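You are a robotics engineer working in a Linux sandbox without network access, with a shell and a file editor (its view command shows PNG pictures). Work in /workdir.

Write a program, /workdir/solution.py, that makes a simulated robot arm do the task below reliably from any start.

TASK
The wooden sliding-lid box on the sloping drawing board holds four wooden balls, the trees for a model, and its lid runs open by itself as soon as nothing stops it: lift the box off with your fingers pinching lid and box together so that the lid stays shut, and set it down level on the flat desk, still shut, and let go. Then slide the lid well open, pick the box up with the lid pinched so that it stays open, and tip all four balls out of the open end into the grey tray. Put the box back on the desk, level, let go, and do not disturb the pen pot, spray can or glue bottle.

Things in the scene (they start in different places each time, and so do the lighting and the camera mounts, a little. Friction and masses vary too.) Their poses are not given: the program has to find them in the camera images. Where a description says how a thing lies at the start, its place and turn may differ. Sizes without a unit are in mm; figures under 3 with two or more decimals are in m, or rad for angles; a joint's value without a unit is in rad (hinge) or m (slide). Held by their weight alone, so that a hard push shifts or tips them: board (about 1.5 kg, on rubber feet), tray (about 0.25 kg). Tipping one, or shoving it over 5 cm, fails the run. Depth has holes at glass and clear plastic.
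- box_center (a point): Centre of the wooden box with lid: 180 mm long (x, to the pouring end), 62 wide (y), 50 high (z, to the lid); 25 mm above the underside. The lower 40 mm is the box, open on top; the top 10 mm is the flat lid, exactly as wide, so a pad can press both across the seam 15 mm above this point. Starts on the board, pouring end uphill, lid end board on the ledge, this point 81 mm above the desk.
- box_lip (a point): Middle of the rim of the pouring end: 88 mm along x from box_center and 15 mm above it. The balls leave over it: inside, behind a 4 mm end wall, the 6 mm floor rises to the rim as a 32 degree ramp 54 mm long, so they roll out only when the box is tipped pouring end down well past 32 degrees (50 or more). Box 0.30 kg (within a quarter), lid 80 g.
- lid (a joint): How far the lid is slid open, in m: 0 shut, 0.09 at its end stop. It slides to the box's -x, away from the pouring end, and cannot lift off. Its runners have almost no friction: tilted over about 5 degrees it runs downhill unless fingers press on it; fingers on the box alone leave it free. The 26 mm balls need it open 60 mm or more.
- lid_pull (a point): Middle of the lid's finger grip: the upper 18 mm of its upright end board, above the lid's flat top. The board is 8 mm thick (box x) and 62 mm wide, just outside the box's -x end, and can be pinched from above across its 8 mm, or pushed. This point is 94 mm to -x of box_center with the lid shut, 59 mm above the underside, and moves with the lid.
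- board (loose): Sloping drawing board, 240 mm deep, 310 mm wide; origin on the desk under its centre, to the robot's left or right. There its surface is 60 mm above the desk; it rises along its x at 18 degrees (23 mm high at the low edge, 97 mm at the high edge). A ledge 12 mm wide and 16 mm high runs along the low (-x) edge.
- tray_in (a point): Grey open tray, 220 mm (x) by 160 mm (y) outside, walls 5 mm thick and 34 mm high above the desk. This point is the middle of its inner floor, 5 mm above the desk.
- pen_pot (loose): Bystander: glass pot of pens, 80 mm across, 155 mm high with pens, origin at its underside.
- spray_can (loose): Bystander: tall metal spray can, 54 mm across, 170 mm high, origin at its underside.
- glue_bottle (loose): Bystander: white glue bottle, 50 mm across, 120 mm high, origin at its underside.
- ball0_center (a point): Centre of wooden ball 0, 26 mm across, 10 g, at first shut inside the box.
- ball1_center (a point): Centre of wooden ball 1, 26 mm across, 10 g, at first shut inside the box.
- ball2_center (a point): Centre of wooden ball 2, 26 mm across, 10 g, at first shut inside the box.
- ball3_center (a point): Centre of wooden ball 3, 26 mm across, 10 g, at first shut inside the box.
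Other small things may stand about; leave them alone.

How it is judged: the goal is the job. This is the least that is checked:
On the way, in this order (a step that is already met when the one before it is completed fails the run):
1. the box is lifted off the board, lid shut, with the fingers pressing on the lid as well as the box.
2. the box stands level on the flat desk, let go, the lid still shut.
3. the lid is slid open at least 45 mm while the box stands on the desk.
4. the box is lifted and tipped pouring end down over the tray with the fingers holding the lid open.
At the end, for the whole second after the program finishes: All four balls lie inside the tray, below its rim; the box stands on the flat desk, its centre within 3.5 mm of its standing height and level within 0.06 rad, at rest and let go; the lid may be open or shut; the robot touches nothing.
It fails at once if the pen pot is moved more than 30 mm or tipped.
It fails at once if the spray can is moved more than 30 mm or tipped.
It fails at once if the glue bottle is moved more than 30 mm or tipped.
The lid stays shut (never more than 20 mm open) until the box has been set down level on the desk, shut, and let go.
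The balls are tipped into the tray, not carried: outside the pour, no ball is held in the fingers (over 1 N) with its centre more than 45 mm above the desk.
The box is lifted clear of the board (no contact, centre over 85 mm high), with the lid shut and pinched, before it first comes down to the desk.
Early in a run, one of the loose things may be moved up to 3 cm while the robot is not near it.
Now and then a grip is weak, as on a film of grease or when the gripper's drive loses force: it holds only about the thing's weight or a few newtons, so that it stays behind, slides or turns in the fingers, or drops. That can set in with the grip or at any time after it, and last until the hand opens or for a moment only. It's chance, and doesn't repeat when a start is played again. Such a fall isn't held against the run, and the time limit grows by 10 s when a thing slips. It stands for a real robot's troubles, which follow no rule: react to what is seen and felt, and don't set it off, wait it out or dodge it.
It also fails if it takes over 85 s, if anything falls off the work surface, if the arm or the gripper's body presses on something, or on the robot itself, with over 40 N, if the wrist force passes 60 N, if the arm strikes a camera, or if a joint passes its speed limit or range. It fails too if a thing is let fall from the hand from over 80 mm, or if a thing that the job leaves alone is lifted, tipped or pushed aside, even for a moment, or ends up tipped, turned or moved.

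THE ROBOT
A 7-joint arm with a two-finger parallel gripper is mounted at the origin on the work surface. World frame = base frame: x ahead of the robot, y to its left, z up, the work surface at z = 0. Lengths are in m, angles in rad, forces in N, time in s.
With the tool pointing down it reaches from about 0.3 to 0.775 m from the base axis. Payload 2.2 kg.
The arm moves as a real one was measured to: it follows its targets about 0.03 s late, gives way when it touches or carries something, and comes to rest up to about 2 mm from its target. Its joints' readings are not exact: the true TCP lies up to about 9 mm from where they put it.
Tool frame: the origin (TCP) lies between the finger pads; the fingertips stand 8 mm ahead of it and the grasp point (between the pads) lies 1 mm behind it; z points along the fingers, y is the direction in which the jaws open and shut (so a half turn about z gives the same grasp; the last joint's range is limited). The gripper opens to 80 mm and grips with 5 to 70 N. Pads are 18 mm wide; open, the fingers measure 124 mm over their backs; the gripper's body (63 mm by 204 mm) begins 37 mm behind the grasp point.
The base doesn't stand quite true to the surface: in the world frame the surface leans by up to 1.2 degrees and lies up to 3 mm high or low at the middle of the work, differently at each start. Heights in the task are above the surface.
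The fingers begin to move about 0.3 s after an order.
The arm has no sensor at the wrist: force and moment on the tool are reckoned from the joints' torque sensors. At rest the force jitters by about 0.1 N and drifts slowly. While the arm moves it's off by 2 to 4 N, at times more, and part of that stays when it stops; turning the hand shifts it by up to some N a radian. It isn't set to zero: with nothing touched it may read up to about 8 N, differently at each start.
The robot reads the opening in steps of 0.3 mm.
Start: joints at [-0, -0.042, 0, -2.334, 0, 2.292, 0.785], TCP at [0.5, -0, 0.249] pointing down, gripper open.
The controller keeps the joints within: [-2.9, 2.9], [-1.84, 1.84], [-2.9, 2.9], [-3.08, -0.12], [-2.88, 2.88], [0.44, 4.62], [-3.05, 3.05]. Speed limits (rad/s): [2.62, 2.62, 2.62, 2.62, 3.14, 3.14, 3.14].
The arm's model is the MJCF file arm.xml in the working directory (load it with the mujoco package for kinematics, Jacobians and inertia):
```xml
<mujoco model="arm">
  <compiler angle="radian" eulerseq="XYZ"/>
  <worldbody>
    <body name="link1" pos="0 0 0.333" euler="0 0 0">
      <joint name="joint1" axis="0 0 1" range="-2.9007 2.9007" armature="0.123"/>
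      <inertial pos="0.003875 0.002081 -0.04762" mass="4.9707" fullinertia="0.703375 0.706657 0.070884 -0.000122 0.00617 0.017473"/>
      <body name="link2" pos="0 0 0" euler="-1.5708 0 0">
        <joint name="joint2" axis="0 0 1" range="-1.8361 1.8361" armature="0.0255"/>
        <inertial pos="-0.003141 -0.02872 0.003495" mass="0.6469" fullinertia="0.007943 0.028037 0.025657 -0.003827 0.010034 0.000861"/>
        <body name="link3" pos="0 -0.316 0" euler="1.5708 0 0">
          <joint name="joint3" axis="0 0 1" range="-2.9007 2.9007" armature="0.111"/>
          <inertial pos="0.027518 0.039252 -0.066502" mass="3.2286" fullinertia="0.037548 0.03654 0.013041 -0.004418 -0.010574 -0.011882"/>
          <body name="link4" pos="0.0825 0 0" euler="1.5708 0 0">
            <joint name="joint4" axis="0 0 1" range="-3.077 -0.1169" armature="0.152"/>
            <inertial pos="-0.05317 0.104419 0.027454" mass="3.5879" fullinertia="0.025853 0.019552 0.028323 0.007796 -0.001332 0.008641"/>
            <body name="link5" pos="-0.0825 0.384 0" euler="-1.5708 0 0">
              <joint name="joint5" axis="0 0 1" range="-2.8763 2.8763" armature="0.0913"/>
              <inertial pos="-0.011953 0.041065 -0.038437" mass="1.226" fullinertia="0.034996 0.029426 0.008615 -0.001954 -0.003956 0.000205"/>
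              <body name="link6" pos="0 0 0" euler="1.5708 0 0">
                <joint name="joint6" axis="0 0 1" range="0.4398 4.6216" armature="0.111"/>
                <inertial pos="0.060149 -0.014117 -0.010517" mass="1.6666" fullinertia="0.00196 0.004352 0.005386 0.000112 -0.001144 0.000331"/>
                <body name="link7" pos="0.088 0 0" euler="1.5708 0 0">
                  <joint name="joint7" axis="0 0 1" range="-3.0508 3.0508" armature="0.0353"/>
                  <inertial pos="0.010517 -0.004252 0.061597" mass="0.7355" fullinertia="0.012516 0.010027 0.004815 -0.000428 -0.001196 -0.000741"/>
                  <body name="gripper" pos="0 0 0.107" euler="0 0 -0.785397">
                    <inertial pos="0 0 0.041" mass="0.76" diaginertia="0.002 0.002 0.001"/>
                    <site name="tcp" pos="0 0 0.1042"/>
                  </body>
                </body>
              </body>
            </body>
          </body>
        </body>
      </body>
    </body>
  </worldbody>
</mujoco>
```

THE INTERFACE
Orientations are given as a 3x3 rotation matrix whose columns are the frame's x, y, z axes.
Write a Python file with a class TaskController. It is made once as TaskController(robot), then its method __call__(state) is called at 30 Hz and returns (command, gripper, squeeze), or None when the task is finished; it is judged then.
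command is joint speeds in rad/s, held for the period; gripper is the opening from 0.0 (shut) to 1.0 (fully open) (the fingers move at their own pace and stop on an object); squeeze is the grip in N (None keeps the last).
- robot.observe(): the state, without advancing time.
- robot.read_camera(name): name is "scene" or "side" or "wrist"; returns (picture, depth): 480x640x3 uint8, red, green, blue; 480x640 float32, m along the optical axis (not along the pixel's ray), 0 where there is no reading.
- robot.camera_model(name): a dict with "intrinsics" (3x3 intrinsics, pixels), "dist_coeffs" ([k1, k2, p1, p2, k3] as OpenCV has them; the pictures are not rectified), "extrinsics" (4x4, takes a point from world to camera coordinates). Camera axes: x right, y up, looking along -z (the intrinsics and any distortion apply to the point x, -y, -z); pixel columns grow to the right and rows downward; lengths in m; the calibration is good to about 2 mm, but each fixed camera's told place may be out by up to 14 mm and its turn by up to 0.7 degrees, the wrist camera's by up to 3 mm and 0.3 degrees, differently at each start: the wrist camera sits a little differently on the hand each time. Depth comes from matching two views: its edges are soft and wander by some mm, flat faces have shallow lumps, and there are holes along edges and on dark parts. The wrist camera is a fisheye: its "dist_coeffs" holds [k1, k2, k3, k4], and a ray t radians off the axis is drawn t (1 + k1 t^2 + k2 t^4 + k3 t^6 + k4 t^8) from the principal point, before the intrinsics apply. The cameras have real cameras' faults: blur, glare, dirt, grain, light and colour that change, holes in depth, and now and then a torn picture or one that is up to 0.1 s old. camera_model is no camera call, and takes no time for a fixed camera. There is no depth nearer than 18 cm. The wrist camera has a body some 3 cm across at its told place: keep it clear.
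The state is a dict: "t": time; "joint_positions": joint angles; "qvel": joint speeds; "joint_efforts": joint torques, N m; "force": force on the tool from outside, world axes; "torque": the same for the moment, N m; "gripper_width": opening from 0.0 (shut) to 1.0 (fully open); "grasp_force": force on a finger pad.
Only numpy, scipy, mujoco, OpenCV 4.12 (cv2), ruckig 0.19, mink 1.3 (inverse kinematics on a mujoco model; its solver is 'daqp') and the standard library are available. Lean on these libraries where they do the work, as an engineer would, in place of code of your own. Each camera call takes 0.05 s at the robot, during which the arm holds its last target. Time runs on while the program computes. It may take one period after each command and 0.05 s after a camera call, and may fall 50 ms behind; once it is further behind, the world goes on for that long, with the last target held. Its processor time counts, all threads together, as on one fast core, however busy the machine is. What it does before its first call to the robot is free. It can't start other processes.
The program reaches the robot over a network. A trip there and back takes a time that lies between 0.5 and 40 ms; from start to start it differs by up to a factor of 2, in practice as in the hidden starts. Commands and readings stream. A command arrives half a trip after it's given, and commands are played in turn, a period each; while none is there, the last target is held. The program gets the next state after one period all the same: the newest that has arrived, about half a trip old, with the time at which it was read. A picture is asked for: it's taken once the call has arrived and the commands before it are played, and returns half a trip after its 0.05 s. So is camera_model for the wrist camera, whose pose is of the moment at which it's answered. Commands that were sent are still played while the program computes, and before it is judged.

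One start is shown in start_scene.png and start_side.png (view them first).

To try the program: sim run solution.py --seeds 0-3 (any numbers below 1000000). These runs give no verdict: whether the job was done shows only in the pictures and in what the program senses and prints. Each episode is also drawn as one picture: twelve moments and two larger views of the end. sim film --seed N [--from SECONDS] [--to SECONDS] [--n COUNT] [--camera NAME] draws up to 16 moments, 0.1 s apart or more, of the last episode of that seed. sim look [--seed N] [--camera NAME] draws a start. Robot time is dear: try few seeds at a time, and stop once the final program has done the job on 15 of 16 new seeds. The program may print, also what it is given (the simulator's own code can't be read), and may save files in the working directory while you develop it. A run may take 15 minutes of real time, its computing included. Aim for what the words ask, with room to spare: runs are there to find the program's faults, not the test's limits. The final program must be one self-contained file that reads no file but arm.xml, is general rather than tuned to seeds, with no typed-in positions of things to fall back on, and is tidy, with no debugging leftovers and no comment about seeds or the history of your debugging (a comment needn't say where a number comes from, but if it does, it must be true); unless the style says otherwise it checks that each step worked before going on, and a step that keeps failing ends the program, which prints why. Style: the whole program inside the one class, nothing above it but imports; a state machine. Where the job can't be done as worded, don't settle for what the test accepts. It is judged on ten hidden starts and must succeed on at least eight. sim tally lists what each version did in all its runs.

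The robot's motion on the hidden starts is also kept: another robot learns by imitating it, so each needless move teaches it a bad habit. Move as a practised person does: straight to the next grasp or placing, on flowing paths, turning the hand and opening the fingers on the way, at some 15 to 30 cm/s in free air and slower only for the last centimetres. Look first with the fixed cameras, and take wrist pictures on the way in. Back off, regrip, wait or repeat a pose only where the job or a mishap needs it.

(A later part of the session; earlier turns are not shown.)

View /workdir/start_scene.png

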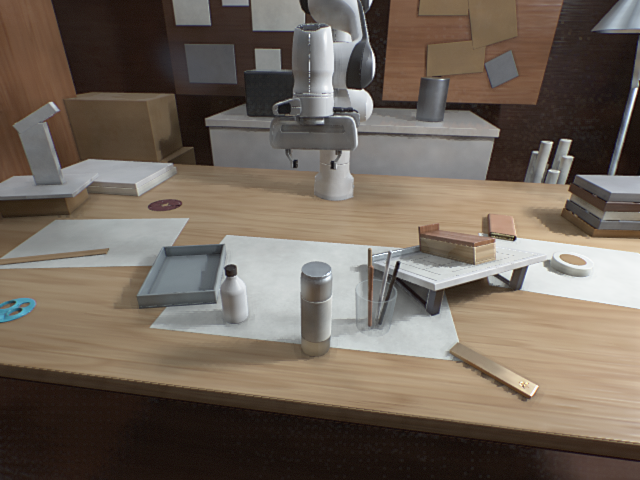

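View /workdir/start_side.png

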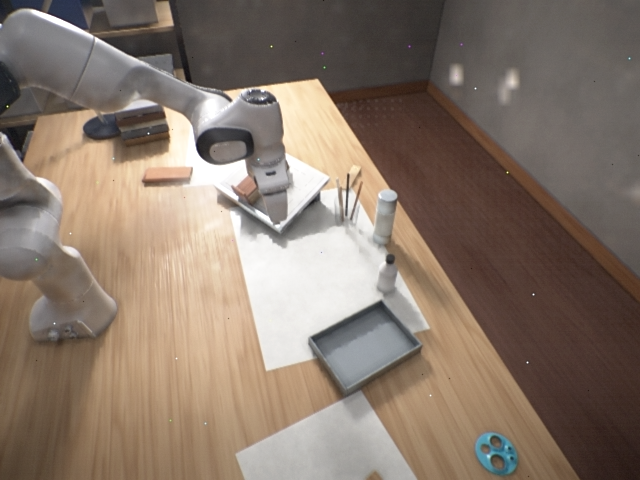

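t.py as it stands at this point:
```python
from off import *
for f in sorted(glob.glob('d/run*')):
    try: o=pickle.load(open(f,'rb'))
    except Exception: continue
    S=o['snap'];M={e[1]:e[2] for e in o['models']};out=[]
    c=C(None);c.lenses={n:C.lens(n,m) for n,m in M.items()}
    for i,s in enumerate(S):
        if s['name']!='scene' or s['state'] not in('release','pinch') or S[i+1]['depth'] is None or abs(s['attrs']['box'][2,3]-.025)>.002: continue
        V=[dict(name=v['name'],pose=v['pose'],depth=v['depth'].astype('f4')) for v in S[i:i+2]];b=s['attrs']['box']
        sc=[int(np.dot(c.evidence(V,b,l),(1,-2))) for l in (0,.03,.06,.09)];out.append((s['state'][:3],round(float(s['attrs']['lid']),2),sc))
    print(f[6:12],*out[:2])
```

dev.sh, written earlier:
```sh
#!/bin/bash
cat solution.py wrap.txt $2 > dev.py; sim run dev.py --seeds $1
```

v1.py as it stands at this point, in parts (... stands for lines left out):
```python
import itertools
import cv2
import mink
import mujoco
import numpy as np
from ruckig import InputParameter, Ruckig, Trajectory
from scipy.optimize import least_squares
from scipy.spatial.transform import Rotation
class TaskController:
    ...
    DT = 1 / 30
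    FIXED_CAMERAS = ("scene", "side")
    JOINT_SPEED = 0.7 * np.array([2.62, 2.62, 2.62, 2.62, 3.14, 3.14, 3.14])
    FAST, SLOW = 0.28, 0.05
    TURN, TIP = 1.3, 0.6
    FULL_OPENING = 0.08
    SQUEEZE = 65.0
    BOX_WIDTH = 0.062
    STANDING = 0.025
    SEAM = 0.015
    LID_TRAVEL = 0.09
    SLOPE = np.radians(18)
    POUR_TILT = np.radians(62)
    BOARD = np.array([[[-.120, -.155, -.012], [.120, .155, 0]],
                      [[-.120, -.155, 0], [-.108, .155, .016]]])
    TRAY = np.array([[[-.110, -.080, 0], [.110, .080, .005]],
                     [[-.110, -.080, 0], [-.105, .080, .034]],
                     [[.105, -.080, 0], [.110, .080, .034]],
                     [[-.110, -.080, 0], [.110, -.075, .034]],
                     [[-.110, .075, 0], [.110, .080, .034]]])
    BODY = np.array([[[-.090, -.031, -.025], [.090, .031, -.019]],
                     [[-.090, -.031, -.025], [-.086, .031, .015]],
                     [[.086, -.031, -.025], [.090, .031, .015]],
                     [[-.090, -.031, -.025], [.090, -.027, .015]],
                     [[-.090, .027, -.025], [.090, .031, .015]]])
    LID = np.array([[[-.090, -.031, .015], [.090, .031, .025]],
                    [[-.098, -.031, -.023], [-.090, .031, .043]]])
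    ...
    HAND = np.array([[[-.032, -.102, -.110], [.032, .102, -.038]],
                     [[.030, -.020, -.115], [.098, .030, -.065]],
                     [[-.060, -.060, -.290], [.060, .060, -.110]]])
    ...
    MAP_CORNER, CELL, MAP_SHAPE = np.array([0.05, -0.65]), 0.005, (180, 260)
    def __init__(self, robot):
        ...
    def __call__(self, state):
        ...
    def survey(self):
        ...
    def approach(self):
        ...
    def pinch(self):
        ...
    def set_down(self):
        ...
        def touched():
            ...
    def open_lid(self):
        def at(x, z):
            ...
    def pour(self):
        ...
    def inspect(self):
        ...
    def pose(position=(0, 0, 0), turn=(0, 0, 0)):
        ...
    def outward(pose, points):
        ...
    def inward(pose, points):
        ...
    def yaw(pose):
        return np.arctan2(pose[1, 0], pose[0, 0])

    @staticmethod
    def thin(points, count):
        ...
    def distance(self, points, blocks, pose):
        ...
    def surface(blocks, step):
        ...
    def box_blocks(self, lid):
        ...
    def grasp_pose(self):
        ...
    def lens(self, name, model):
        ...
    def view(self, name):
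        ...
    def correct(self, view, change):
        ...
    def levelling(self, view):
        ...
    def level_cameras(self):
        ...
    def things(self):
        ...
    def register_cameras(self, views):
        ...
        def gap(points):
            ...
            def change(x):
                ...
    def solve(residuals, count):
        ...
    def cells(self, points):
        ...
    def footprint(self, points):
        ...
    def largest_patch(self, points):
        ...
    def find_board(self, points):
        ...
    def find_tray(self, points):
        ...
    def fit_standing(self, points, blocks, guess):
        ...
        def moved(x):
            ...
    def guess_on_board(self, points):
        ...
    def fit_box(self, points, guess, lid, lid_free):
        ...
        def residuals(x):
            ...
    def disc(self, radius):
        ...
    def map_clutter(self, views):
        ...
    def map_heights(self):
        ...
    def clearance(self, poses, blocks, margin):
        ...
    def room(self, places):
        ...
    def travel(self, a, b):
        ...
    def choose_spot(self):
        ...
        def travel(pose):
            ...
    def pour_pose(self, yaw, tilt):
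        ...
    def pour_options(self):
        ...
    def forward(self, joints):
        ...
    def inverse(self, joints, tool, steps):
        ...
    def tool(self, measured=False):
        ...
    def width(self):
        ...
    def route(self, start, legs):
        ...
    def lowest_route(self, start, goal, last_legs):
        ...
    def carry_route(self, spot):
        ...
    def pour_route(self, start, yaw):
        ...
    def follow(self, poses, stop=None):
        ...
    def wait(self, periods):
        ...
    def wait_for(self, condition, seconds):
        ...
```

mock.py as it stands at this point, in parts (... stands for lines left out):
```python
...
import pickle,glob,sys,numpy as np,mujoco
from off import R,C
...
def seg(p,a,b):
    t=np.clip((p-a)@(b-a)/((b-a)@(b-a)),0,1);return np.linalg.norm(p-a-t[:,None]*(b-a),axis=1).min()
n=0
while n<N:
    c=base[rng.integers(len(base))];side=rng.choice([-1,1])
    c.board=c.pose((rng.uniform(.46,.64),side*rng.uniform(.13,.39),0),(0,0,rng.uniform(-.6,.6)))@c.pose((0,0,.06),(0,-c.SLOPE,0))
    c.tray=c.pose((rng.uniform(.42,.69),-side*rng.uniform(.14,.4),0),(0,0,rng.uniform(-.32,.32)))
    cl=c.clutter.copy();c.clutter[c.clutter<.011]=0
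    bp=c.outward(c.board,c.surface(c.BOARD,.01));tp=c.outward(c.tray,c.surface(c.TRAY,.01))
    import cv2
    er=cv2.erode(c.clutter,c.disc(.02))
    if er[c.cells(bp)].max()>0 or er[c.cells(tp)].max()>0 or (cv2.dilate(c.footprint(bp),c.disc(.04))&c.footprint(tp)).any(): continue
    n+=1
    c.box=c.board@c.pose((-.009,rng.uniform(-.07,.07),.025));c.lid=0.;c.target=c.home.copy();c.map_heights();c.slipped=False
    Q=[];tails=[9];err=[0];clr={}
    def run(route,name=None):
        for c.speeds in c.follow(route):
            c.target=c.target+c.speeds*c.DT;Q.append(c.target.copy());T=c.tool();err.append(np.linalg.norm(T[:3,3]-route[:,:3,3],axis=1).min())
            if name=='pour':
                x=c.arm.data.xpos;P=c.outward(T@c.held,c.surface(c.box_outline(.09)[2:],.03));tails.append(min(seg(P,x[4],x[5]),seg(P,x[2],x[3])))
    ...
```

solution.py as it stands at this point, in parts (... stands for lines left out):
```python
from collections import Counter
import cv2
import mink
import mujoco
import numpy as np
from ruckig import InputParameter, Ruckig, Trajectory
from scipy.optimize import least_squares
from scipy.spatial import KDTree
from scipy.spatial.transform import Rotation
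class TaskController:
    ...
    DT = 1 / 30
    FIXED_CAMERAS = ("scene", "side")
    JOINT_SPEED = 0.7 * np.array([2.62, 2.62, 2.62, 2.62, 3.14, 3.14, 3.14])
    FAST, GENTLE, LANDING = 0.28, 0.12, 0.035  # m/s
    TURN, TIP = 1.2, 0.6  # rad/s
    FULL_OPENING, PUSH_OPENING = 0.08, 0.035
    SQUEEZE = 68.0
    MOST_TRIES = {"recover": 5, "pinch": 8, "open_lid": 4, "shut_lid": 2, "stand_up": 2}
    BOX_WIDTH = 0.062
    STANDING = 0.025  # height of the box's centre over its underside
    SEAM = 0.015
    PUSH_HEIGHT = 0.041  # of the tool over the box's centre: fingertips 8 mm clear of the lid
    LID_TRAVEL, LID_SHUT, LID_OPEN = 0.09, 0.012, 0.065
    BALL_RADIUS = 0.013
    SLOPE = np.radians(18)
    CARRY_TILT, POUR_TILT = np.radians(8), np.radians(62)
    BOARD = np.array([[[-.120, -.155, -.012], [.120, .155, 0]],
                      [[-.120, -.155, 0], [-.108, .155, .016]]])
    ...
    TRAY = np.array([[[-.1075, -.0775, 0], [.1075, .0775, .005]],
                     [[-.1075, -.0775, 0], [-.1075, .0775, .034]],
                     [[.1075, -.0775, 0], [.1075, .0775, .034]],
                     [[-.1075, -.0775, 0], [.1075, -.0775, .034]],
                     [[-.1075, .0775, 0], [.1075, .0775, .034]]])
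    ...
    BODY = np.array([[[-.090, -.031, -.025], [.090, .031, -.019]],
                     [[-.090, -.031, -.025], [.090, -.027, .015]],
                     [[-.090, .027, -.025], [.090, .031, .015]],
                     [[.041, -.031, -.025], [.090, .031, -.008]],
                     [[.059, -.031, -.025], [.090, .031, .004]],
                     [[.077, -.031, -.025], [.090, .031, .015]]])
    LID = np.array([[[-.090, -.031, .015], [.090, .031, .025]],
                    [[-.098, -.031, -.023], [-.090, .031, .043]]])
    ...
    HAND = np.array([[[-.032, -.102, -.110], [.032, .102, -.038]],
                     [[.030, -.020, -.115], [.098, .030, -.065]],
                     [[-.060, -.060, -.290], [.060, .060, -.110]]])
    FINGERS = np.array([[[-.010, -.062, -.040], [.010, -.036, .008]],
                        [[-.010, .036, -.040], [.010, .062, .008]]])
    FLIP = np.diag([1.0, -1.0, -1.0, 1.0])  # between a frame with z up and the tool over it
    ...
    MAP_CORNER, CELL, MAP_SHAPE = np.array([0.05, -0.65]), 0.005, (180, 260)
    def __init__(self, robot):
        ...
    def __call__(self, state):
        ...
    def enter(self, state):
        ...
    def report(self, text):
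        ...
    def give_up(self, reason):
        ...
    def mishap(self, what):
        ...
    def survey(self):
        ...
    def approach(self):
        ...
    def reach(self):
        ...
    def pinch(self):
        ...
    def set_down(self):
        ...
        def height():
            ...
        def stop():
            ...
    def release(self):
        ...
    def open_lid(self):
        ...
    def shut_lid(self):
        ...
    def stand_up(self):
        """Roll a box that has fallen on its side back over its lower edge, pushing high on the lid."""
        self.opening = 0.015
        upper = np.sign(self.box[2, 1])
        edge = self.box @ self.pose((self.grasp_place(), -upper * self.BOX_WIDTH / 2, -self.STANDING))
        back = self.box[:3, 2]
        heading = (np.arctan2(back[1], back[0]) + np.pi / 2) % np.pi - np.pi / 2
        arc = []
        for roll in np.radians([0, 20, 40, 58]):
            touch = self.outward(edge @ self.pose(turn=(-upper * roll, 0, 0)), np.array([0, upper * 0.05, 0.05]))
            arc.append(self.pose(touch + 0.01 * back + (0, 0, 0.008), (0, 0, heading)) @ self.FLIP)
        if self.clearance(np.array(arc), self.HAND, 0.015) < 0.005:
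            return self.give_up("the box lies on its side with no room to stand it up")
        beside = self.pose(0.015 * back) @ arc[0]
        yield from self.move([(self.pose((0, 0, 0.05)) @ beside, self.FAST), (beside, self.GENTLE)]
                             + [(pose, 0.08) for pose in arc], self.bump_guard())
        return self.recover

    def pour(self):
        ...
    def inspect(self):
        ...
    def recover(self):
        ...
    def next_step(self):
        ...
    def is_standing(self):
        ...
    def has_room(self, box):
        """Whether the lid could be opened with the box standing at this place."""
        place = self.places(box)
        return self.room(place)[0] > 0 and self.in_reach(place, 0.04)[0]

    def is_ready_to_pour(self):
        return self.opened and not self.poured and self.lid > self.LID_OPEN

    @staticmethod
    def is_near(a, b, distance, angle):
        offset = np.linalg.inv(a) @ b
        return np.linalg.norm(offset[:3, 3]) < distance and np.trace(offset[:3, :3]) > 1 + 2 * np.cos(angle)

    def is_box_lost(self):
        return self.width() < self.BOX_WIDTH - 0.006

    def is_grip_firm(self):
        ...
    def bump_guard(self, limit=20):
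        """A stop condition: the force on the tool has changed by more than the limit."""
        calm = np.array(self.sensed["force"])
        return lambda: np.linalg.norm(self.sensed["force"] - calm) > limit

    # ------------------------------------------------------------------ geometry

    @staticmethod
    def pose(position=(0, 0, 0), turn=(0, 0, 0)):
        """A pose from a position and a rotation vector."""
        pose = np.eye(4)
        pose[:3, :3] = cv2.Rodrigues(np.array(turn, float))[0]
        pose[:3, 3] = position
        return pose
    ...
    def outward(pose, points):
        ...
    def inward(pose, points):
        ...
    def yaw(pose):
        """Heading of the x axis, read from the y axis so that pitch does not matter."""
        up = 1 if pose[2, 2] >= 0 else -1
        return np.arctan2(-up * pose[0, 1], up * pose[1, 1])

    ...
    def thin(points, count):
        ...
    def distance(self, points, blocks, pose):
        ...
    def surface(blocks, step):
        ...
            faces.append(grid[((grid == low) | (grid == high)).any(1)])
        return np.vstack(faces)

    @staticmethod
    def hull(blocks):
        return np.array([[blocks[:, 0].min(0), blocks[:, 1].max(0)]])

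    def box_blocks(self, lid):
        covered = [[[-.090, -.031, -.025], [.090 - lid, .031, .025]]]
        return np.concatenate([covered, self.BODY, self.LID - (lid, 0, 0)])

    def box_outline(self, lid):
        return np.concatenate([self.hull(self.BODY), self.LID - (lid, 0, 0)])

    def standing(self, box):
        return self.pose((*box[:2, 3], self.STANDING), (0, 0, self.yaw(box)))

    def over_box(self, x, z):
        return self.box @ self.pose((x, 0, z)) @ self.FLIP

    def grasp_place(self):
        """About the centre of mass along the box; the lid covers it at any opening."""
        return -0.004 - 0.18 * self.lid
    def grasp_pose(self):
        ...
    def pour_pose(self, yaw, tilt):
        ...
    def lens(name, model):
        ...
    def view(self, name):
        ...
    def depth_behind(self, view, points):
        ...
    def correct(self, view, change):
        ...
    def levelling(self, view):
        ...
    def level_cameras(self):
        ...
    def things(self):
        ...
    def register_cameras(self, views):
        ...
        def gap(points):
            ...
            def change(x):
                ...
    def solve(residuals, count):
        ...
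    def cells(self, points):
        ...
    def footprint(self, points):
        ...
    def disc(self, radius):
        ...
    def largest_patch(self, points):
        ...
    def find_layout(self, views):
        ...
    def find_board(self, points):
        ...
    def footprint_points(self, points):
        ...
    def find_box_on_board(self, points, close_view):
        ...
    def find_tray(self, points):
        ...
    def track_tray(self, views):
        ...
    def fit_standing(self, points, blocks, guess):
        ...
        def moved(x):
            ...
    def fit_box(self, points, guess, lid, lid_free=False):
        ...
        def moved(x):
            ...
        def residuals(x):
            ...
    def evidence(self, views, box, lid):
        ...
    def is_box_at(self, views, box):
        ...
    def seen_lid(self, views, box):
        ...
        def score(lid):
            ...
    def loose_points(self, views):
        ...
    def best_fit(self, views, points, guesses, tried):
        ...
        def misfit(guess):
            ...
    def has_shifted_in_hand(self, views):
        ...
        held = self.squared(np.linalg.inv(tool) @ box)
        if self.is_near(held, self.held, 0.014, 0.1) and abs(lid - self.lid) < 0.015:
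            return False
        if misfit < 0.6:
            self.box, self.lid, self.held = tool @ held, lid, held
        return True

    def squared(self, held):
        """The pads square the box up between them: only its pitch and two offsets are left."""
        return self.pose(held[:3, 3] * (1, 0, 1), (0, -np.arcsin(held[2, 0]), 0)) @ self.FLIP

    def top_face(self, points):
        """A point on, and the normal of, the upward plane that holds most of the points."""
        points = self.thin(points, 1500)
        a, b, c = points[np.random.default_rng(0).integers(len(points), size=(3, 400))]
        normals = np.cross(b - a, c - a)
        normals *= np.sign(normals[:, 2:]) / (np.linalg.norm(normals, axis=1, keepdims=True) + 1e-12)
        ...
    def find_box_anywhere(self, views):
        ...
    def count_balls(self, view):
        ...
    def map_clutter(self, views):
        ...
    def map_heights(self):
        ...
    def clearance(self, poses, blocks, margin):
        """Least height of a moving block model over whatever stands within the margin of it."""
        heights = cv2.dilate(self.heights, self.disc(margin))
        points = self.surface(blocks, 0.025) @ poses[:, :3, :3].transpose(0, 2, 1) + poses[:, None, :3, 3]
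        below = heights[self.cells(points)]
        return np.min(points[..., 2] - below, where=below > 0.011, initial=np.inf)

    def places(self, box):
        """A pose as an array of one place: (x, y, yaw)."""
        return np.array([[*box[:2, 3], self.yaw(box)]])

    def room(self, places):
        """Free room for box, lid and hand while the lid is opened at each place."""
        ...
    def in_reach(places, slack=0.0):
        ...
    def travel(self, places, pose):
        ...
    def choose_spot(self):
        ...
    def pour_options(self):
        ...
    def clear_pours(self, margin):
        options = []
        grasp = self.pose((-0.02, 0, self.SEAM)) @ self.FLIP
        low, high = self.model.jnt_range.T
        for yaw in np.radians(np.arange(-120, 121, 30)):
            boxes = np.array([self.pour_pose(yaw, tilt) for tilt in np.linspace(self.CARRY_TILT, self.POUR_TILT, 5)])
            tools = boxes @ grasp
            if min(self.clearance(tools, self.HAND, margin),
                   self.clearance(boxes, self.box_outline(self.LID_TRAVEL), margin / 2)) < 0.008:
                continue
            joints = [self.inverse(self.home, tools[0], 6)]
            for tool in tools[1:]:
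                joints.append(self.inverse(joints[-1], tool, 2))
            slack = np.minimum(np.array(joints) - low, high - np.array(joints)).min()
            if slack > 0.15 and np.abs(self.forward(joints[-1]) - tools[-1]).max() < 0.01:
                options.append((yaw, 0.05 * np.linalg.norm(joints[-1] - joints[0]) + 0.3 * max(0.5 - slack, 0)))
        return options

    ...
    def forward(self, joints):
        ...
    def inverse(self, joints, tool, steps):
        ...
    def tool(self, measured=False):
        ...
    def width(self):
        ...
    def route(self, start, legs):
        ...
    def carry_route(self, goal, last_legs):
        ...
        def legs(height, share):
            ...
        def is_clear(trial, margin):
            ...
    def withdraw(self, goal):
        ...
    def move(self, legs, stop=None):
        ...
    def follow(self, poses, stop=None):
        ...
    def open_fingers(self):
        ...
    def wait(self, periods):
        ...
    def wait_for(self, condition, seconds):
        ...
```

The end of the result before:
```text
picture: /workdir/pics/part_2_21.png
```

```bash
cd /workdir; cat > e8.py <<'E'
exec(open('ed.py').read())
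between('''        """Heading of the x axis, read''',"    @staticmethod\n    def thin",'''        return np.arctan2(pose[1, 0], pose[0, 0])

''')
rep('''                             + [(pose, 0.08) for pose in arc], self.bump_guard())
''','''                             + [(pose, 0.08) for pose in arc], self.bump_guard())
        self.box = edge @ self.pose(turn=(-upper * np.pi / 2, 0, 0)) @ np.linalg.inv(edge) @ self.box
''')
rep('''    def squared(self, held):
        """The pads square the box up between them: only its pitch and two offsets are left."""
        return self.pose(held[:3, 3] * (1, 0, 1), (0, -np.arcsin(held[2, 0]), 0)) @ self.FLIP

''','')
rep('''    def over_box(self''','''    def squared(self, held):
        """The pads square the box up between them: only its pitch and two offsets are left."""
        return self.pose(held[:3, 3] * (1, 0, 1), (0, -np.arcsin(held[2, 0]), 0)) @ self.FLIP

    def over_box(self''')
rep('''    def box_blocks(self, lid):
''','''    def box_blocks(self, lid):
        """Box and lid as the cameras see them: solid under the lid, hollow where it is open."""
''')
rep('''    def box_outline(self, lid):
''','''    def box_outline(self, lid):
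        """The room that box and lid take up."""
''')
open('solution.py','w').write(s)
E
python e8.py; awk 'length>120{print FNR": "length}' solution.py; sim run solution.py --seeds 100-107
```

View /workdir/pics/part_2_21.png

```text
seed 100: ran (20.51 s, 0.26 s of it while the program computed)
  peaks (forces smoothed over 0.04 s; joint_speed as a share of its limit): {'wrist_N': 9.35, 'joint_speed': 0.74}
  printed:
    19.0 s: done: four balls lie in the tray and the box stands on the desk.
seed 101: ran (19.74 s, 0.28 s of it while the program computed)
  peaks (forces smoothed over 0.04 s; joint_speed as a share of its limit): {'wrist_N': 16.41, 'joint_speed': 0.61}
  printed:
    18.2 s: done: four balls lie in the tray and the box stands on the desk.
seed 102: ran (22.22 s, 0.44 s of it while the program computed)
  peaks (forces smoothed over 0.04 s; joint_speed as a share of its limit): {'wrist_N': 16.72, 'joint_speed': 0.69}
  printed:
    10.5 s: the grip has weakened or the box has bumped into something.
    20.7 s: done: four balls lie in the tray and the box stands on the desk.
seed 103: ran (19.87 s, 0.12 s of it while the program computed)
  peaks (forces smoothed over 0.04 s; joint_speed as a share of its limit): {'wrist_N': 13.19, 'joint_speed': 0.72}
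  printed:
    18.3 s: done: four balls lie in the tray and the box stands on the desk.
seed 104: ran (19.82 s, 0.43 s of it while the program computed)
  peaks (forces smoothed over 0.04 s; joint_speed as a share of its limit): {'wrist_N': 10.81, 'joint_speed': 0.66}
  printed:
    18.3 s: done: four balls lie in the tray and the box stands on the desk.
seed 105: ran (19.83 s, 0.49 s of it while the program computed)
  peaks (forces smoothed over 0.04 s; joint_speed as a share of its limit): {'wrist_N': 12.27, 'joint_speed': 0.74}
  printed:
    18.3 s: done: four balls lie in the tray and the box stands on the desk.
seed 106: ran (19.7 s, 0.36 s of it while the program computed)
  peaks (forces smoothed over 0.04 s; joint_speed as a share of its limit): {'wrist_N': 10.73, 'joint_speed': 0.62}
  printed:
    18.2 s: done: four balls lie in the tray and the box stands on the desk.
seed 107: ran (20.18 s, 0.25 s of it while the program computed)
  peaks (forces smoothed over 0.04 s; joint_speed as a share of its limit): {'wrist_N': 11.45, 'joint_speed': 0.46}
  printed:
    18.6 s: done: four balls lie in the tray and the box stands on the desk.
seed 100 drawn, picture: /workdir/pics/film_45_100.png
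seed 101 drawn, picture: /workdir/pics/film_45_101.png
seed 102 drawn, picture: /workdir/pics/film_45_102.png
seed 103 drawn, picture: /workdir/pics/film_45_103.png
seed 104 drawn, picture: /workdir/pics/film_45_104.png
seed 105 drawn, picture: /workdir/pics/film_45_105.png
seed 106 drawn, picture: /workdir/pics/film_45_106.png
seed 107 drawn, picture: /workdir/pics/film_45_107.png
8 run
```

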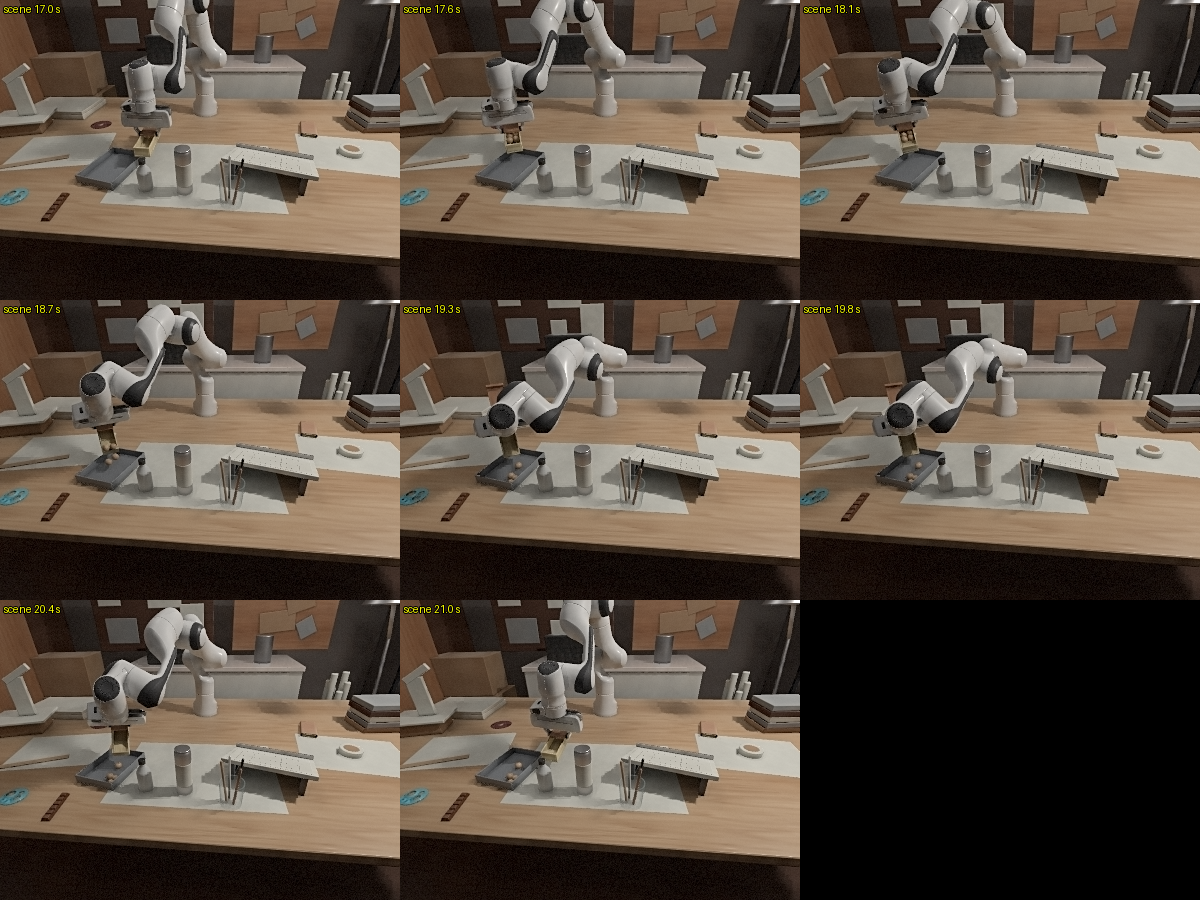

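```bash
cd /workdir; sim film --seed 102 --from 9.9 --to 13.2 --n 12 --camera wrist; ./dev.sh 102 | grep -v printed; python - <<'E'
s=open('mock.py').read()
s=s.replace("x=c.arm.data.xpos;","x=c.arm.data.xpos;F=np.linspace(x[4],x[5],8).tolist()+[x[7]];F=c.outward(c.base,np.array(F));HP=np.argwhere(c.heights>.09);HP=np.c_[c.MAP_CORNER+(HP+.5)*c.CELL,c.heights[tuple(HP.T)]][::3];fa.append(np.linalg.norm(F[:,None]-HP,axis=2).min());")
s=s.replace("Q=[];tails","fa=[];Q=[];tails").replace("*prof)","'fore %.3f'%min(fa))")
open('mock.py','w').write(s)
E
for i in 1 2 3; do OMP_NUM_THREADS=1 python mock.py $i 40 > mock$i.txt & done; wait; cat mock?.txt | grep -c NO;  cat mock?.txt | awk '{print $NF, $0}' | sort -n | head -8
```

```text
picture: /workdir/pics/part_3_102.png
seed 102: ran (20.1 s, 0.33 s of it while the program computed)
  peaks (forces smoothed over 0.04 s; joint_speed as a share of its limit): {'wrist_N': 9.99, 'joint_speed': 0.69}
    0.00 approach [0.51  0.155 0.081] [-35. -18.  -0.] 0.000 w80.1 f0  [ 0.473 -0.332]
    1.68 reach [0.512 0.154 0.082] [-34. -18.  -0.] 0.000 w80.1 f0  
    3.03 pinch [0.512 0.154 0.082] [-34. -18.  -0.] 0.000 w80.1 f0  
    3.60 set_down [0.512 0.154 0.082] [-34. -18.  -0.] 0.000 w61.2 f68  
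    6.17 release [ 0.499 -0.14   0.025] [-30.   0.   0.] 0.000 w61.2 f68 h -0.9 
    6.60 open_lid [ 0.499 -0.14   0.025] [-30.   0.   0.] 0.000 w68.9 f0  
    9.70 pinch [ 0.499 -0.14   0.025] [-30.   0.   0.] 0.090 w80.1 f0  
    10.27 pour [ 0.499 -0.14   0.025] [-30.   0.   0.] 0.090 w61.2 f68  [ 0.449 -0.337]
    13.63 set_down [ 0.45  -0.267  0.134] [-89.  62.   1.] 0.090 w61.2 f68  
    16.54 release [ 0.498 -0.139  0.025] [-30.   0.   0.] 0.090 w61.2 f68 h -0.0 
    16.98 inspect [ 0.498 -0.139  0.025] [-30.   0.   0.] 0.090 w68.9 f0  
    18.6 s: done: four balls lie in the tray and the box stands on the desk.
    18.57 None [ 0.498 -0.139  0.025] [-30.   0.   0.] 0.090 w80.1 f0  
    key 0.0480
seed 102 drawn, picture: /workdir/pics/film_46_102.png
1 run
0
0.108 spot  0.40  0.10  -45 room 0.042 pour  -30/6 h 0.130 0.054 0.054 slack 0.23(j4) qd 0.70 err 1.1 tail 0.157 v 0.24 T 14.3 fore 0.108
0.109 spot  0.50  0.14  -30 room 0.054 pour  -30/3 h 0.129 0.054 0.054 slack 0.38(j4) qd 0.70 err 0.1 tail 0.184 v 0.28 T 13.7 fore 0.109
0.109 spot  0.56 -0.06  -30 room 0.055 pour  -30/3 h 0.137 0.054 0.054 slack 0.41(j4) qd 0.48 err 0.0 tail 0.168 v 0.28 T 15.1 fore 0.109
0.109 spot  0.58  0.12  -15 room 0.048 pour  -60/2 h 0.130 0.054 0.062 slack 0.51(j4) qd 0.37 err 0.0 tail 0.197 v 0.29 T 14.9 fore 0.109
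0.110 spot  0.36  0.14  -45 room 0.045 pour  -30/5 h 0.127 0.054 0.054 slack 0.19(j4) qd 0.70 err 0.5 tail 0.163 v 0.24 T 14.6 fore 0.110
0.110 spot  0.54  0.02  -30 room 0.057 pour  -30/3 h 0.138 0.054 0.054 slack 0.39(j4) qd 0.70 err 4.0 tail 0.156 v 0.27 T 14.7 fore 0.110
0.111 spot  0.56 -0.02  -30 room 0.042 pour  -30/3 h 0.136 0.054 0.054 slack 0.43(j4) qd 0.65 err 0.0 tail 0.168 v 0.28 T 14.4 fore 0.111
0.116 spot  0.50  0.04  -30 room 0.050 pour  -30/3 h 0.119 0.054 0.054 slack 0.28(j4) qd 0.67 err 0.0 tail 0.179 v 0.29 T 13.8 fore 0.116
```

View /workdir/pics/part_3_102.png

```bash
cd /workdir; cat > t.py <<'E'
import pickle,glob,numpy as np
for f in sorted(glob.glob('d/run*')):
    try: L=pickle.load(open(f,'rb'))['log']
    except Exception: continue
    out=[]
    for i in range(1,len(L)-3):
        if L[i-1][0]=='pinch' and L[i][0] in('pour','set_down'): out.append([int(l[1]['grasp_force']) for l in L[i-1:i+5]])
    print(f[6:12],out)
E
python t.py; cat mock?.txt | awk '{print $NF}' | sort -n | awk 'NR%10==1' | xargs
```

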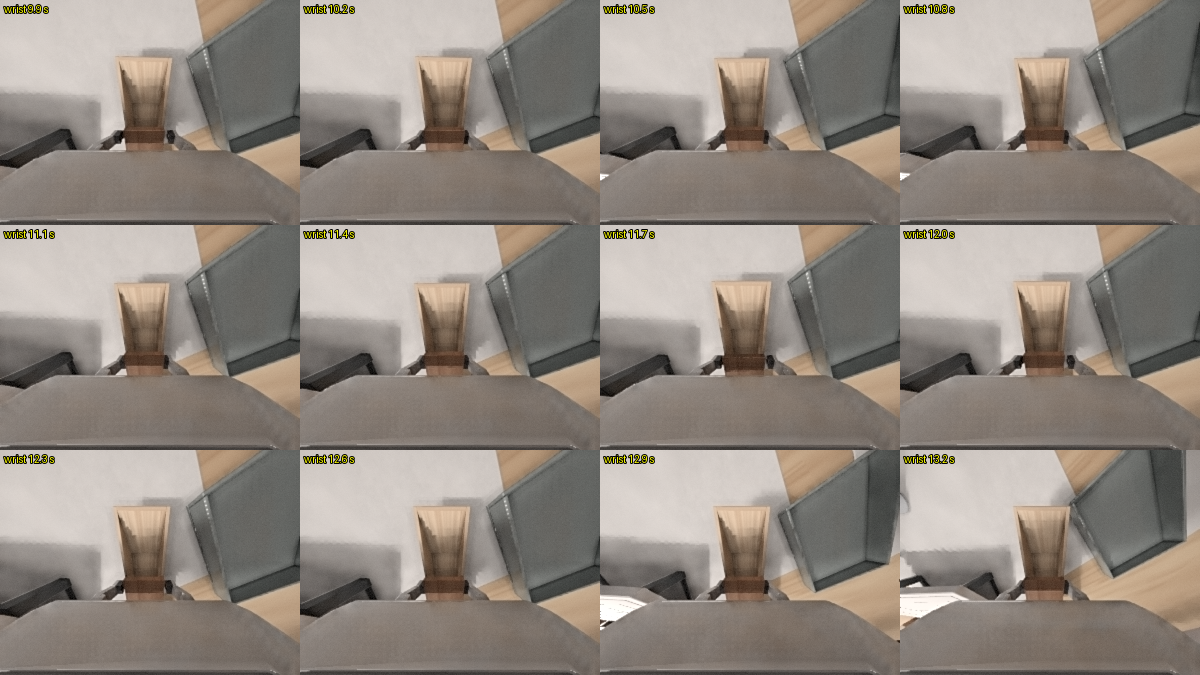

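```text
0.0365 [[0, 67, 67, 67, 67, 67], [0, 67, 67, 67, 4, 4], [0, 67, 67, 67, 67, 67]]
0.0426 [[0, 65, 64, 64, 65, 64], [1, 65, 64, 64, 64, 64]]
0.0432 [[0, 68, 68, 67, 68, 68], [0, 68, 67, 67, 67, 67], [0, 68, 68, 67, 68, 67]]
0.0452 [[0, 51, 67, 67, 67, 67], [0, 49, 67, 67, 67, 67]]
0.0480 [[0, 67, 67, 67, 67, 67], [0, 67, 67, 67, 67, 67]]
0.0510 [[0, 67, 67, 67, 67, 67], [1, 67, 67, 67, 67, 67]]
0.0549 [[0, 53, 67, 67, 67, 67], [0, 67, 67, 67, 67, 67]]
0.0559 [[0, 67, 67, 67, 67, 67], [0, 67, 67, 67, 67, 67]]
0.0585 [[0, 67, 67, 67, 67, 67], [0, 67, 67, 67, 67, 67]]
0.0639 [[0, 67, 67, 67, 67, 67], [0, 68, 67, 67, 67, 67]]
0.0653 [[2, 67, 67, 67, 67, 67], [0, 68, 67, 67, 67, 67]]
0.0660 [[1, 67, 67, 67, 67, 67], [0, 67, 67, 67, 67, 67], [0, 68, 67, 67, 67, 67]]
0.0689 [[0, 50, 67, 4, 4, 4], [0, 67, 67, 67, 67, 67], [0, 67, 67, 67, 67, 67]]
0.0703 [[1, 64, 64, 64, 64, 64], [0, 65, 65, 65, 64, 64]]
0.0712 [[0, 67, 67, 67, 67, 67], [0, 67, 67, 67, 67, 67]]
0.0725 [[0, 68, 67, 67, 67, 67], [0, 67, 67, 67, 67, 67], [0, 68, 68, 68, 68, 67]]
0.0856 [[0, 68, 67, 67, 67, 67], [0, 68, 67, 67, 67, 67]]
0.0863 [[0, 68, 67, 67, 67, 67], [0, 51, 67, 67, 67, 67]]
0.0894 [[0, 68, 68, 67, 67, 67], [0, 67, 67, 67, 67, 67]]
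0.0906 [[0, 68, 67, 67, 67, 67], [0, 68, 67, 67, 67, 67]]
0.0924 [[0, 68, 67, 67, 67, 67], [0, 68, 67, 67, 67, 67]]
0.0952 [[1, 68, 67, 4, 4, 4], [0, 0, 0, 0, 0, 0]]
0.1042 [[0, 68, 67, 67, 67, 67], [0, 54, 67, 67, 67, 67]]
0.108 0.125 0.150 0.189 0.199 0.212 0.224 0.233 0.242 0.255 0.262 0.270
```

```bash
cd /workdir; cat > e9.py <<'E'
exec(open('ed.py').read())
rep('''            if slack > 0.15 and np.abs(self.forward(joints[-1]) - tools[-1]).max() < 0.01:
''','''            reached = self.is_near(self.forward(joints[-1]), tools[-1], 0.005, 0.02)
            if reached and slack > 0.15 and self.forearm_clearance(joints[-1]) > margin:
''')
rep('''    def places(self, box):''','''    def forearm_clearance(self, joints):
        """Least distance from the forearm, taken as 0.1 m in radius, to the top of any tall thing."""
        self.arm.update(joints)
        ends = [self.arm.data.body(link).xpos for link in ("link4", "link5")]
        axis = self.outward(self.base, np.linspace(*ends, 10))
        tall = self.heights > 0.09
        tops = np.c_[self.MAP_CORNER + (np.argwhere(tall) + 0.5) * self.CELL, self.heights[tall]]
        return np.min(np.linalg.norm(axis[:, None] - tops, axis=2), initial=np.inf) - 0.1

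    def places(self, box):''')
open('solution.py','w').write(s)
E
python e9.py; for i in 1 2 3; do OMP_NUM_THREADS=1 python mock.py $i 40 > mock$i.txt & done; wait; cat mock?.txt | grep NO;  cat mock?.txt | awk '{print $NF, $0}' | sort -n | head -4; cat mock?.txt | awk '{print $10,$11,$12,$0}' | sort -k2 -n | tail -3; sed -n '/def count_balls/,$p' solution.py
```

```text
0.108 spot  0.40  0.10  -45 room 0.042 pour  -30/5 h 0.130 0.054 0.054 slack 0.23(j4) qd 0.70 err 1.1 tail 0.157 v 0.24 T 14.3 fore 0.108
0.109 spot  0.50  0.14  -30 room 0.054 pour  -30/3 h 0.129 0.054 0.054 slack 0.38(j4) qd 0.70 err 0.1 tail 0.184 v 0.28 T 13.7 fore 0.109
0.109 spot  0.56 -0.06  -30 room 0.055 pour  -30/3 h 0.137 0.054 0.054 slack 0.41(j4) qd 0.48 err 0.0 tail 0.168 v 0.28 T 15.1 fore 0.109
0.109 spot  0.58  0.12  -15 room 0.048 pour  -60/2 h 0.130 0.054 0.062 slack 0.51(j4) qd 0.37 err 0.0 tail 0.197 v 0.29 T 14.9 fore 0.109
0.124 0.062 0.062 spot  0.26 -0.30   90 room 0.039 pour   90/8 h 0.124 0.062 0.062 slack 0.20(j4) qd 0.67 err 0.1 tail 0.183 v 0.29 T 16.4 fore 0.255
0.121 0.078 0.078 spot  0.32 -0.26   60 room 0.040 pour   60/6 h 0.121 0.078 0.078 slack 0.38(j4) qd 0.58 err 0.0 tail 0.148 v 0.29 T 15.9 fore 0.193
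0.120 0.102 0.110 spot  0.58 -0.04   15 room 0.044 pour   60/2 h 0.120 0.102 0.110 slack 0.45(j4) qd 0.40 err 0.0 tail 0.192 v 0.31 T 15.0 fore 0.140
    def count_balls(self, view):
        """Count the places on the tray's floor where the points lie on the top of a ball."""
        tray = self.fit_standing(view["points"], self.TRAY, self.tray)
        points = view["points"][np.linalg.norm(view["points"] - tray[:3, 3], axis=1) < 0.14]
        points = self.inward(tray, points[self.distance(points, self.box_outline(self.lid), self.box) > 0.006])
        points = points[(np.abs(points[:, :2]) < (0.105, 0.075)).all(1)]
        floor = points[points[:, 2] < 0.012, 2]
        if len(floor) < 200:
            return 0
        centres = np.stack(np.meshgrid(np.arange(-0.094, 0.095, 0.002), np.arange(-0.064, 0.065, 0.002),
                                       np.median(floor) + self.BALL_RADIUS), -1).reshape(-1, 3)
        gaps, near = KDTree(points[:, :2]).query(centres[:, :2], 16)
        offsets = points[near] - centres[:, None]
        on_ball = (np.abs(np.linalg.norm(offsets, axis=2) - self.BALL_RADIUS) < 0.003) & (offsets[..., 2] > 0.005)
        votes = (on_ball & (gaps < 0.009)).mean(1)
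        balls = 0
        while votes.max() > 0.7:
            votes[np.linalg.norm(centres - centres[votes.argmax()], axis=1) < 1.5 * self.BALL_RADIUS] = 0
            balls += 1
        return balls

    # ------------------------------------------------------------------ free space

    def map_clutter(self, views):
        """Heights of all that is not board, box or tray. Desk that no camera sees counts as taken."""
        seen = self.footprint(np.vstack([view["points"][view["points"][:, 2] < 0.2] for view in views]))
        seen = cv2.morphologyEx(seen, cv2.MORPH_CLOSE, self.disc(0.015))
        points = np.vstack([view["points"][view["points"][:, 2] > (0.005 if view["name"] == "wrist" else 0.009)]
                            for view in views])
        local = self.inward(self.board, points)
        on_arm = (points[:, 2] > 0.2) & (np.abs(points[:, 1] - self.tool()[1, 3]) < 0.25)
        points = points[~on_arm & ~(np.abs(local - (0, 0, -0.05)) < (0.15, 0.175, 0.07)).all(1)]
        for blocks, pose in self.things()[1:]:
            points = points[self.distance(points, self.hull(blocks), pose) > 0.022]
        cells = self.cells(points)
        count, heights = np.zeros(self.MAP_SHAPE, np.float32), np.zeros(self.MAP_SHAPE, np.float32)
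        np.add.at(count, cells, 1)
        np.maximum.at(heights, cells, points[:, 2])
        heights[cv2.boxFilter(count, -1, (3, 3), normalize=False) < 4] = 0
        # Tall things get extra room: they may be moved, and the pen pot's glass gives no depth.
        tall = cv2.dilate(heights * (heights > 0.09), self.disc(0.035))
        self.clutter = np.max([heights, tall, 0.01 * (seen == 0)], 0).astype(np.float32)

    def map_heights(self):
        self.heights = self.clutter.copy()
        for blocks, pose in ((self.BOARD, self.board), (self.hull(self.TRAY), self.tray)):
            points = self.outward(pose, self.surface(blocks, 0.003))
            np.maximum.at(self.heights, self.cells(points), points[:, 2].astype(np.float32))

    def clearance(self, poses, blocks, margin):
        """Least height of a moving block model over whatever stands within the margin of it."""
        heights = cv2.dilate(self.heights, self.disc(margin))
        points = self.surface(blocks, 0.025) @ poses[:, :3, :3].transpose(0, 2, 1) + poses[:, None, :3, 3]
        below = heights[self.cells(points)]
        return np.min(points[..., 2] - below, where=below > 0.011, initial=np.inf)

    def forearm_clearance(self, joints):
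        """Least distance from the forearm, taken as 0.1 m in radius, to the top of any tall thing."""
        self.arm.update(joints)
        ends = [self.arm.data.body(link).xpos for link in ("link4", "link5")]
        axis = self.outward(self.base, np.linspace(*ends, 10))
        tall = self.heights > 0.09
        tops = np.c_[self.MAP_CORNER + (np.argwhere(tall) + 0.5) * self.CELL, self.heights[tall]]
        return np.min(np.linalg.norm(axis[:, None] - tops, axis=2), initial=np.inf) - 0.1

    def places(self, box):
        """A pose as an array of one place: (x, y, yaw)."""
        return np.array([[*box[:2, 3], self.yaw(box)]])

    def room(self, places):
        """Free room for box, lid and hand while the lid is opened at each place."""
        # For things over each height, the discs (x, y, radius) that they must stay out of.
        outlines = {0.005: [(x, 0, 0.04) for x in np.linspace(-0.165, 0.065, 7)]
                    + [(-0.01, y, 0.025) for y in (-0.045, 0.045)],
                    0.060: [(x, y, 0.04) for x in np.linspace(-0.17, 0, 4) for y in (-0.07, 0.07)],
                    0.100: [(0.075, 0, 0.03)]}
        cos, sin = np.cos(places[:, 2]), np.sin(places[:, 2])
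        room = np.full(len(places), np.inf)
        for height, discs in outlines.items():
            free = self.CELL * cv2.distanceTransform((self.heights < height).astype(np.uint8), cv2.DIST_L2, 5)
            for x, y, radius in discs:
                centres = places[:, :2] + np.c_[cos * x - sin * y, sin * x + cos * y]
                room = np.minimum(room, free[self.cells(centres)] - radius)
        return room

    @staticmethod
    def in_reach(places, slack=0.0):
        """Whether the hand, pointing down, reaches along the lid's whole stroke at each place."""
        heading = np.c_[np.cos(places[:, 2]), np.sin(places[:, 2])]
        radii = np.array([np.linalg.norm(places[:, :2] + x * heading, axis=1) for x in (0, -0.085, -0.17)])
        return (radii.min(0) > 0.345 - slack) & (radii.max(0) < 0.68 + slack)

    def travel(self, places, pose):
        """Way and turn from each place to a pose, as one length."""
        return np.linalg.norm(places[:, :2] - pose[:2, 3], axis=1) + 0.1 * np.abs(places[:, 2] - self.yaw(pose))

    def choose_spot(self):
        """The place on the desk, with room to work, that makes for the least carrying and turning."""
        places = np.stack(np.meshgrid(np.arange(0.26, 0.7, 0.02), np.arange(-0.4, 0.41, 0.02),
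                                      np.radians(np.arange(-105, 106, 15))), -1).reshape(-1, 3)
        places = places[self.in_reach(places)]
        room = self.room(places)
        options = self.pour_options() or [(0.0, 0.0)]
        onward = np.min([cost + self.travel(places, self.pour_pose(yaw, 0)) for yaw, cost in options], 0)
        cost = self.travel(places, self.box) + onward + 15 * np.maximum(0.04 - room, 0)
        cost[room < 0.012] = np.inf
        x, y, yaw = places[cost.argmin()]
        return self.pose((x, y, self.STANDING), (0, 0, yaw)) if np.isfinite(cost.min()) else None

    def pour_options(self):
        """The directions in which the arm can pour, each with a cost; tight ones only if need be."""
        return self.clear_pours(0.03) or self.clear_pours(0.005)

    def clear_pours(self, margin):
        options = []
        grasp = self.pose((-0.02, 0, self.SEAM)) @ self.FLIP
        low, high = self.model.jnt_range.T
        for yaw in np.radians(np.arange(-120, 121, 30)):
            boxes = np.array([self.pour_pose(yaw, tilt) for tilt in np.linspace(self.CARRY_TILT, self.POUR_TILT, 5)])
            tools = boxes @ grasp
            if min(self.clearance(tools, self.HAND, margin),
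                   self.clearance(boxes, self.box_outline(self.LID_TRAVEL), margin / 2)) < 0.008:
                continue
            joints = [self.inverse(self.home, tools[0], 6)]
            for tool in tools[1:]:
                joints.append(self.inverse(joints[-1], tool, 2))
            slack = np.minimum(np.array(joints) - low, high - np.array(joints)).min()
            reached = self.is_near(self.forward(joints[-1]), tools[-1], 0.005, 0.02)
            if reached and slack > 0.15 and self.forearm_clearance(joints[-1]) > margin:
                options.append((yaw, 0.05 * np.linalg.norm(joints[-1] - joints[0]) + 0.3 * max(0.5 - slack, 0)))
        return options

    # ------------------------------------------------------------------ motion

    def forward(self, joints):
        self.arm.update(joints)
        return self.base @ self.arm.get_transform_frame_to_world("tcp", "site").as_matrix()

    def inverse(self, joints, tool, steps):
        self.arm.update(joints)
        self.tool_task.set_target(mink.SE3.from_matrix(np.linalg.inv(self.base) @ tool))
        for _ in range(steps):
            step = mink.solve_ik(self.arm, [self.tool_task, self.posture_task], 1.0, "daqp",
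                                 damping=3e-4, limits=self.limits)
            self.arm.integrate_inplace(step / max(1.0, np.abs(step).max() / 0.6), 1.0)
        return self.arm.q.copy()

    def tool(self, measured=False):
        return self.forward(self.sensed["joint_positions"] if measured else self.target)

    def width(self):
        return self.sensed["gripper_width"] * self.FULL_OPENING

    def route(self, start, legs):
        """Poses, one per period, along legs of (goal, speed) or (goal, speed, turn rate).

        Each leg has a jerk-limited profile and begins while the one before it slows down, so
        that corners are rounded and the motion does not stop between legs.
        """
        parts, begin, end, braking, previous = [], 0.0, 0.0, 0.0, start
        for goal, speed, *rate in legs:
            shift = goal[:3, 3] - previous[:3, 3]
            turn = Rotation.from_matrix(goal[:3, :3] @ previous[:3, :3].T).as_rotvec()
            length, angle = max(np.linalg.norm(shift), 1e-4), max(np.linalg.norm(turn), 1e-4)
            ask = InputParameter(1)
            ask.current_position, ask.target_position = [0.0], [1.0]
            ask.max_velocity = [min(speed / length, (rate[0] if rate else self.TURN) / angle)]
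            ask.max_acceleration = [min(0.8 / length, 3.0 / angle)]
            ask.max_jerk = [min(5.0 / length, 20.0 / angle)]
            profile = Trajectory(1)
            Ruckig(1).calculate(ask, profile)
            ramp = profile.duration - 1 / profile.at_time(profile.duration / 2)[1][0]
            begin = max(end - min(braking, 0.6 * profile.duration, ramp + 0.1), begin)
            end, braking, previous = max(end, begin + profile.duration), ramp, goal
            parts.append((begin, profile, shift, turn))
        times = np.arange(1, np.ceil(end / self.DT) + 1) * self.DT
        poses = np.tile(start, (len(times), 1, 1))
        for begin, profile, shift, turn in parts:
            done = np.array([profile.at_time(t)[0] for t in np.clip(times - begin, 0, profile.duration)])
            poses[:, :3, 3] += done * shift
            poses[:, :3, :3] = Rotation.from_rotvec(done * turn).as_matrix() @ poses[:, :3, :3]
        return poses

    def carry_route(self, goal, last_legs):
        """Tool poses that take the held box up, across to the goal as low as is clear, and on.

        The legs are those of the lower edge of the pouring end, about which the box is tipped.
        """
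        edge = self.pose((0.09, 0, -self.STANDING))
        start, goal = self.tool() @ self.held @ edge, goal @ edge
        to_box = np.linalg.inv(edge)
        to_tool = to_box @ np.linalg.inv(self.held)
        turn = Rotation.from_matrix(goal[:3, :3] @ start[:3, :3].T).as_rotvec()
        gap = 0.035 if self.slipped else 0.014
        # Where the turn carries the hand further than the edge, the hand sets the pace.
        edge_way, hand_way = (np.linalg.norm(((goal - start) @ frame)[:3, 3]) + 1e-4 for frame in (np.eye(4), to_tool))
        speed = self.FAST * np.clip(edge_way / hand_way, 0.5, 1)

        def legs(height, share):
            """Up to the height, level for this share of the way, and down to the goal."""
            up, over = start.copy(), self.pose(turn=share * turn) @ start
            over[:2, 3] = start[:2, 3] + share * (goal[:2, 3] - start[:2, 3])
            up[2, 3] = over[2, 3] = height
            across = [(over, speed)] if height > goal[2, 3] + 0.001 else []
            return [(up, self.FAST)] + across + [(goal, speed)]

        def is_clear(trial, margin):
            edges = self.route(start, trial)[::2]
            for end in (start, goal):
                edges = edges[np.linalg.norm(((edges - end) @ to_tool)[:, :2, 3], axis=1) > 0.012]
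            return (self.clearance(edges @ to_box, self.box_outline(self.lid), margin) > gap and
                    self.clearance(edges @ to_tool, self.HAND, margin) > 0.01)

        heights = np.arange(max(start[2, 3] + gap - 0.006, goal[2, 3], 0.04), 0.3, 0.008)
        height = next((h for h in heights if is_clear(legs(h, 1), 0.012)), 0.3)
        share = next((s for s in (0.4, 0.55, 0.7) if not self.slipped and is_clear(legs(height, s), 0.018)), 1)
        return self.route(start, legs(height, share) + [(pose @ edge, *rest) for pose, *rest in last_legs]) @ to_tool

    def withdraw(self, goal):
        """Back the fingers out of whatever they are near, and go on to a goal high up."""
        start = self.tool()
        route = self.route(start, [(goal, self.FAST)])
        for rise in np.arange(0.01, 0.2 - start[2, 3], 0.02):
            back = self.pose((0, 0, rise)) @ start @ self.pose((0, 0, -0.05))
            route = self.route(start, [(back, self.FAST), (goal, self.FAST)])
            away = route[np.linalg.norm(route[:, :2, 3] - back[:2, 3], axis=1) > 0.03]
            if self.clearance(away[::2], np.concatenate([self.HAND, self.FINGERS]), 0.015) > 0.015:
                break
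        yield from self.follow(route)

    def move(self, legs, stop=None):
        return (yield from self.follow(self.route(self.tool(), legs), stop))

    def follow(self, poses, stop=None):
        """Move the tool along the poses; returns whether the stop condition ended the move.

        A step that would be too fast for a joint is spread over more than one period.
        """
        joints, ahead = self.target, 0.0
        for pose in poses:
            step = self.inverse(joints, pose, 2) - joints
            periods = max(1.0, np.abs(step / self.JOINT_SPEED).max() / self.DT)
            joints, ahead = joints + step, ahead + periods
            while ahead >= 1:
                if stop and stop():
                    while np.abs(self.speeds).max() > 0.25:
                        yield 0.55 * self.speeds
                    return True
                ahead -= 1
                yield (joints - step * ahead / periods - self.target) / self.DT
        return False

    def open_fingers(self):
        self.opening = self.FULL_OPENING
        yield from self.wait_for(lambda: self.width() > self.BOX_WIDTH + 0.005, 1.5)

    def wait(self, periods):
        for _ in range(periods):
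            yield np.zeros(7)

    def wait_for(self, condition, seconds):
        """Hold still until the condition holds or the time is up; returns whether it holds."""
        yield from self.wait(1)
        deadline = self.sensed["t"] + seconds
        while not condition() and self.sensed["t"] < deadline:
            yield from self.wait(1)
        return condition()
```

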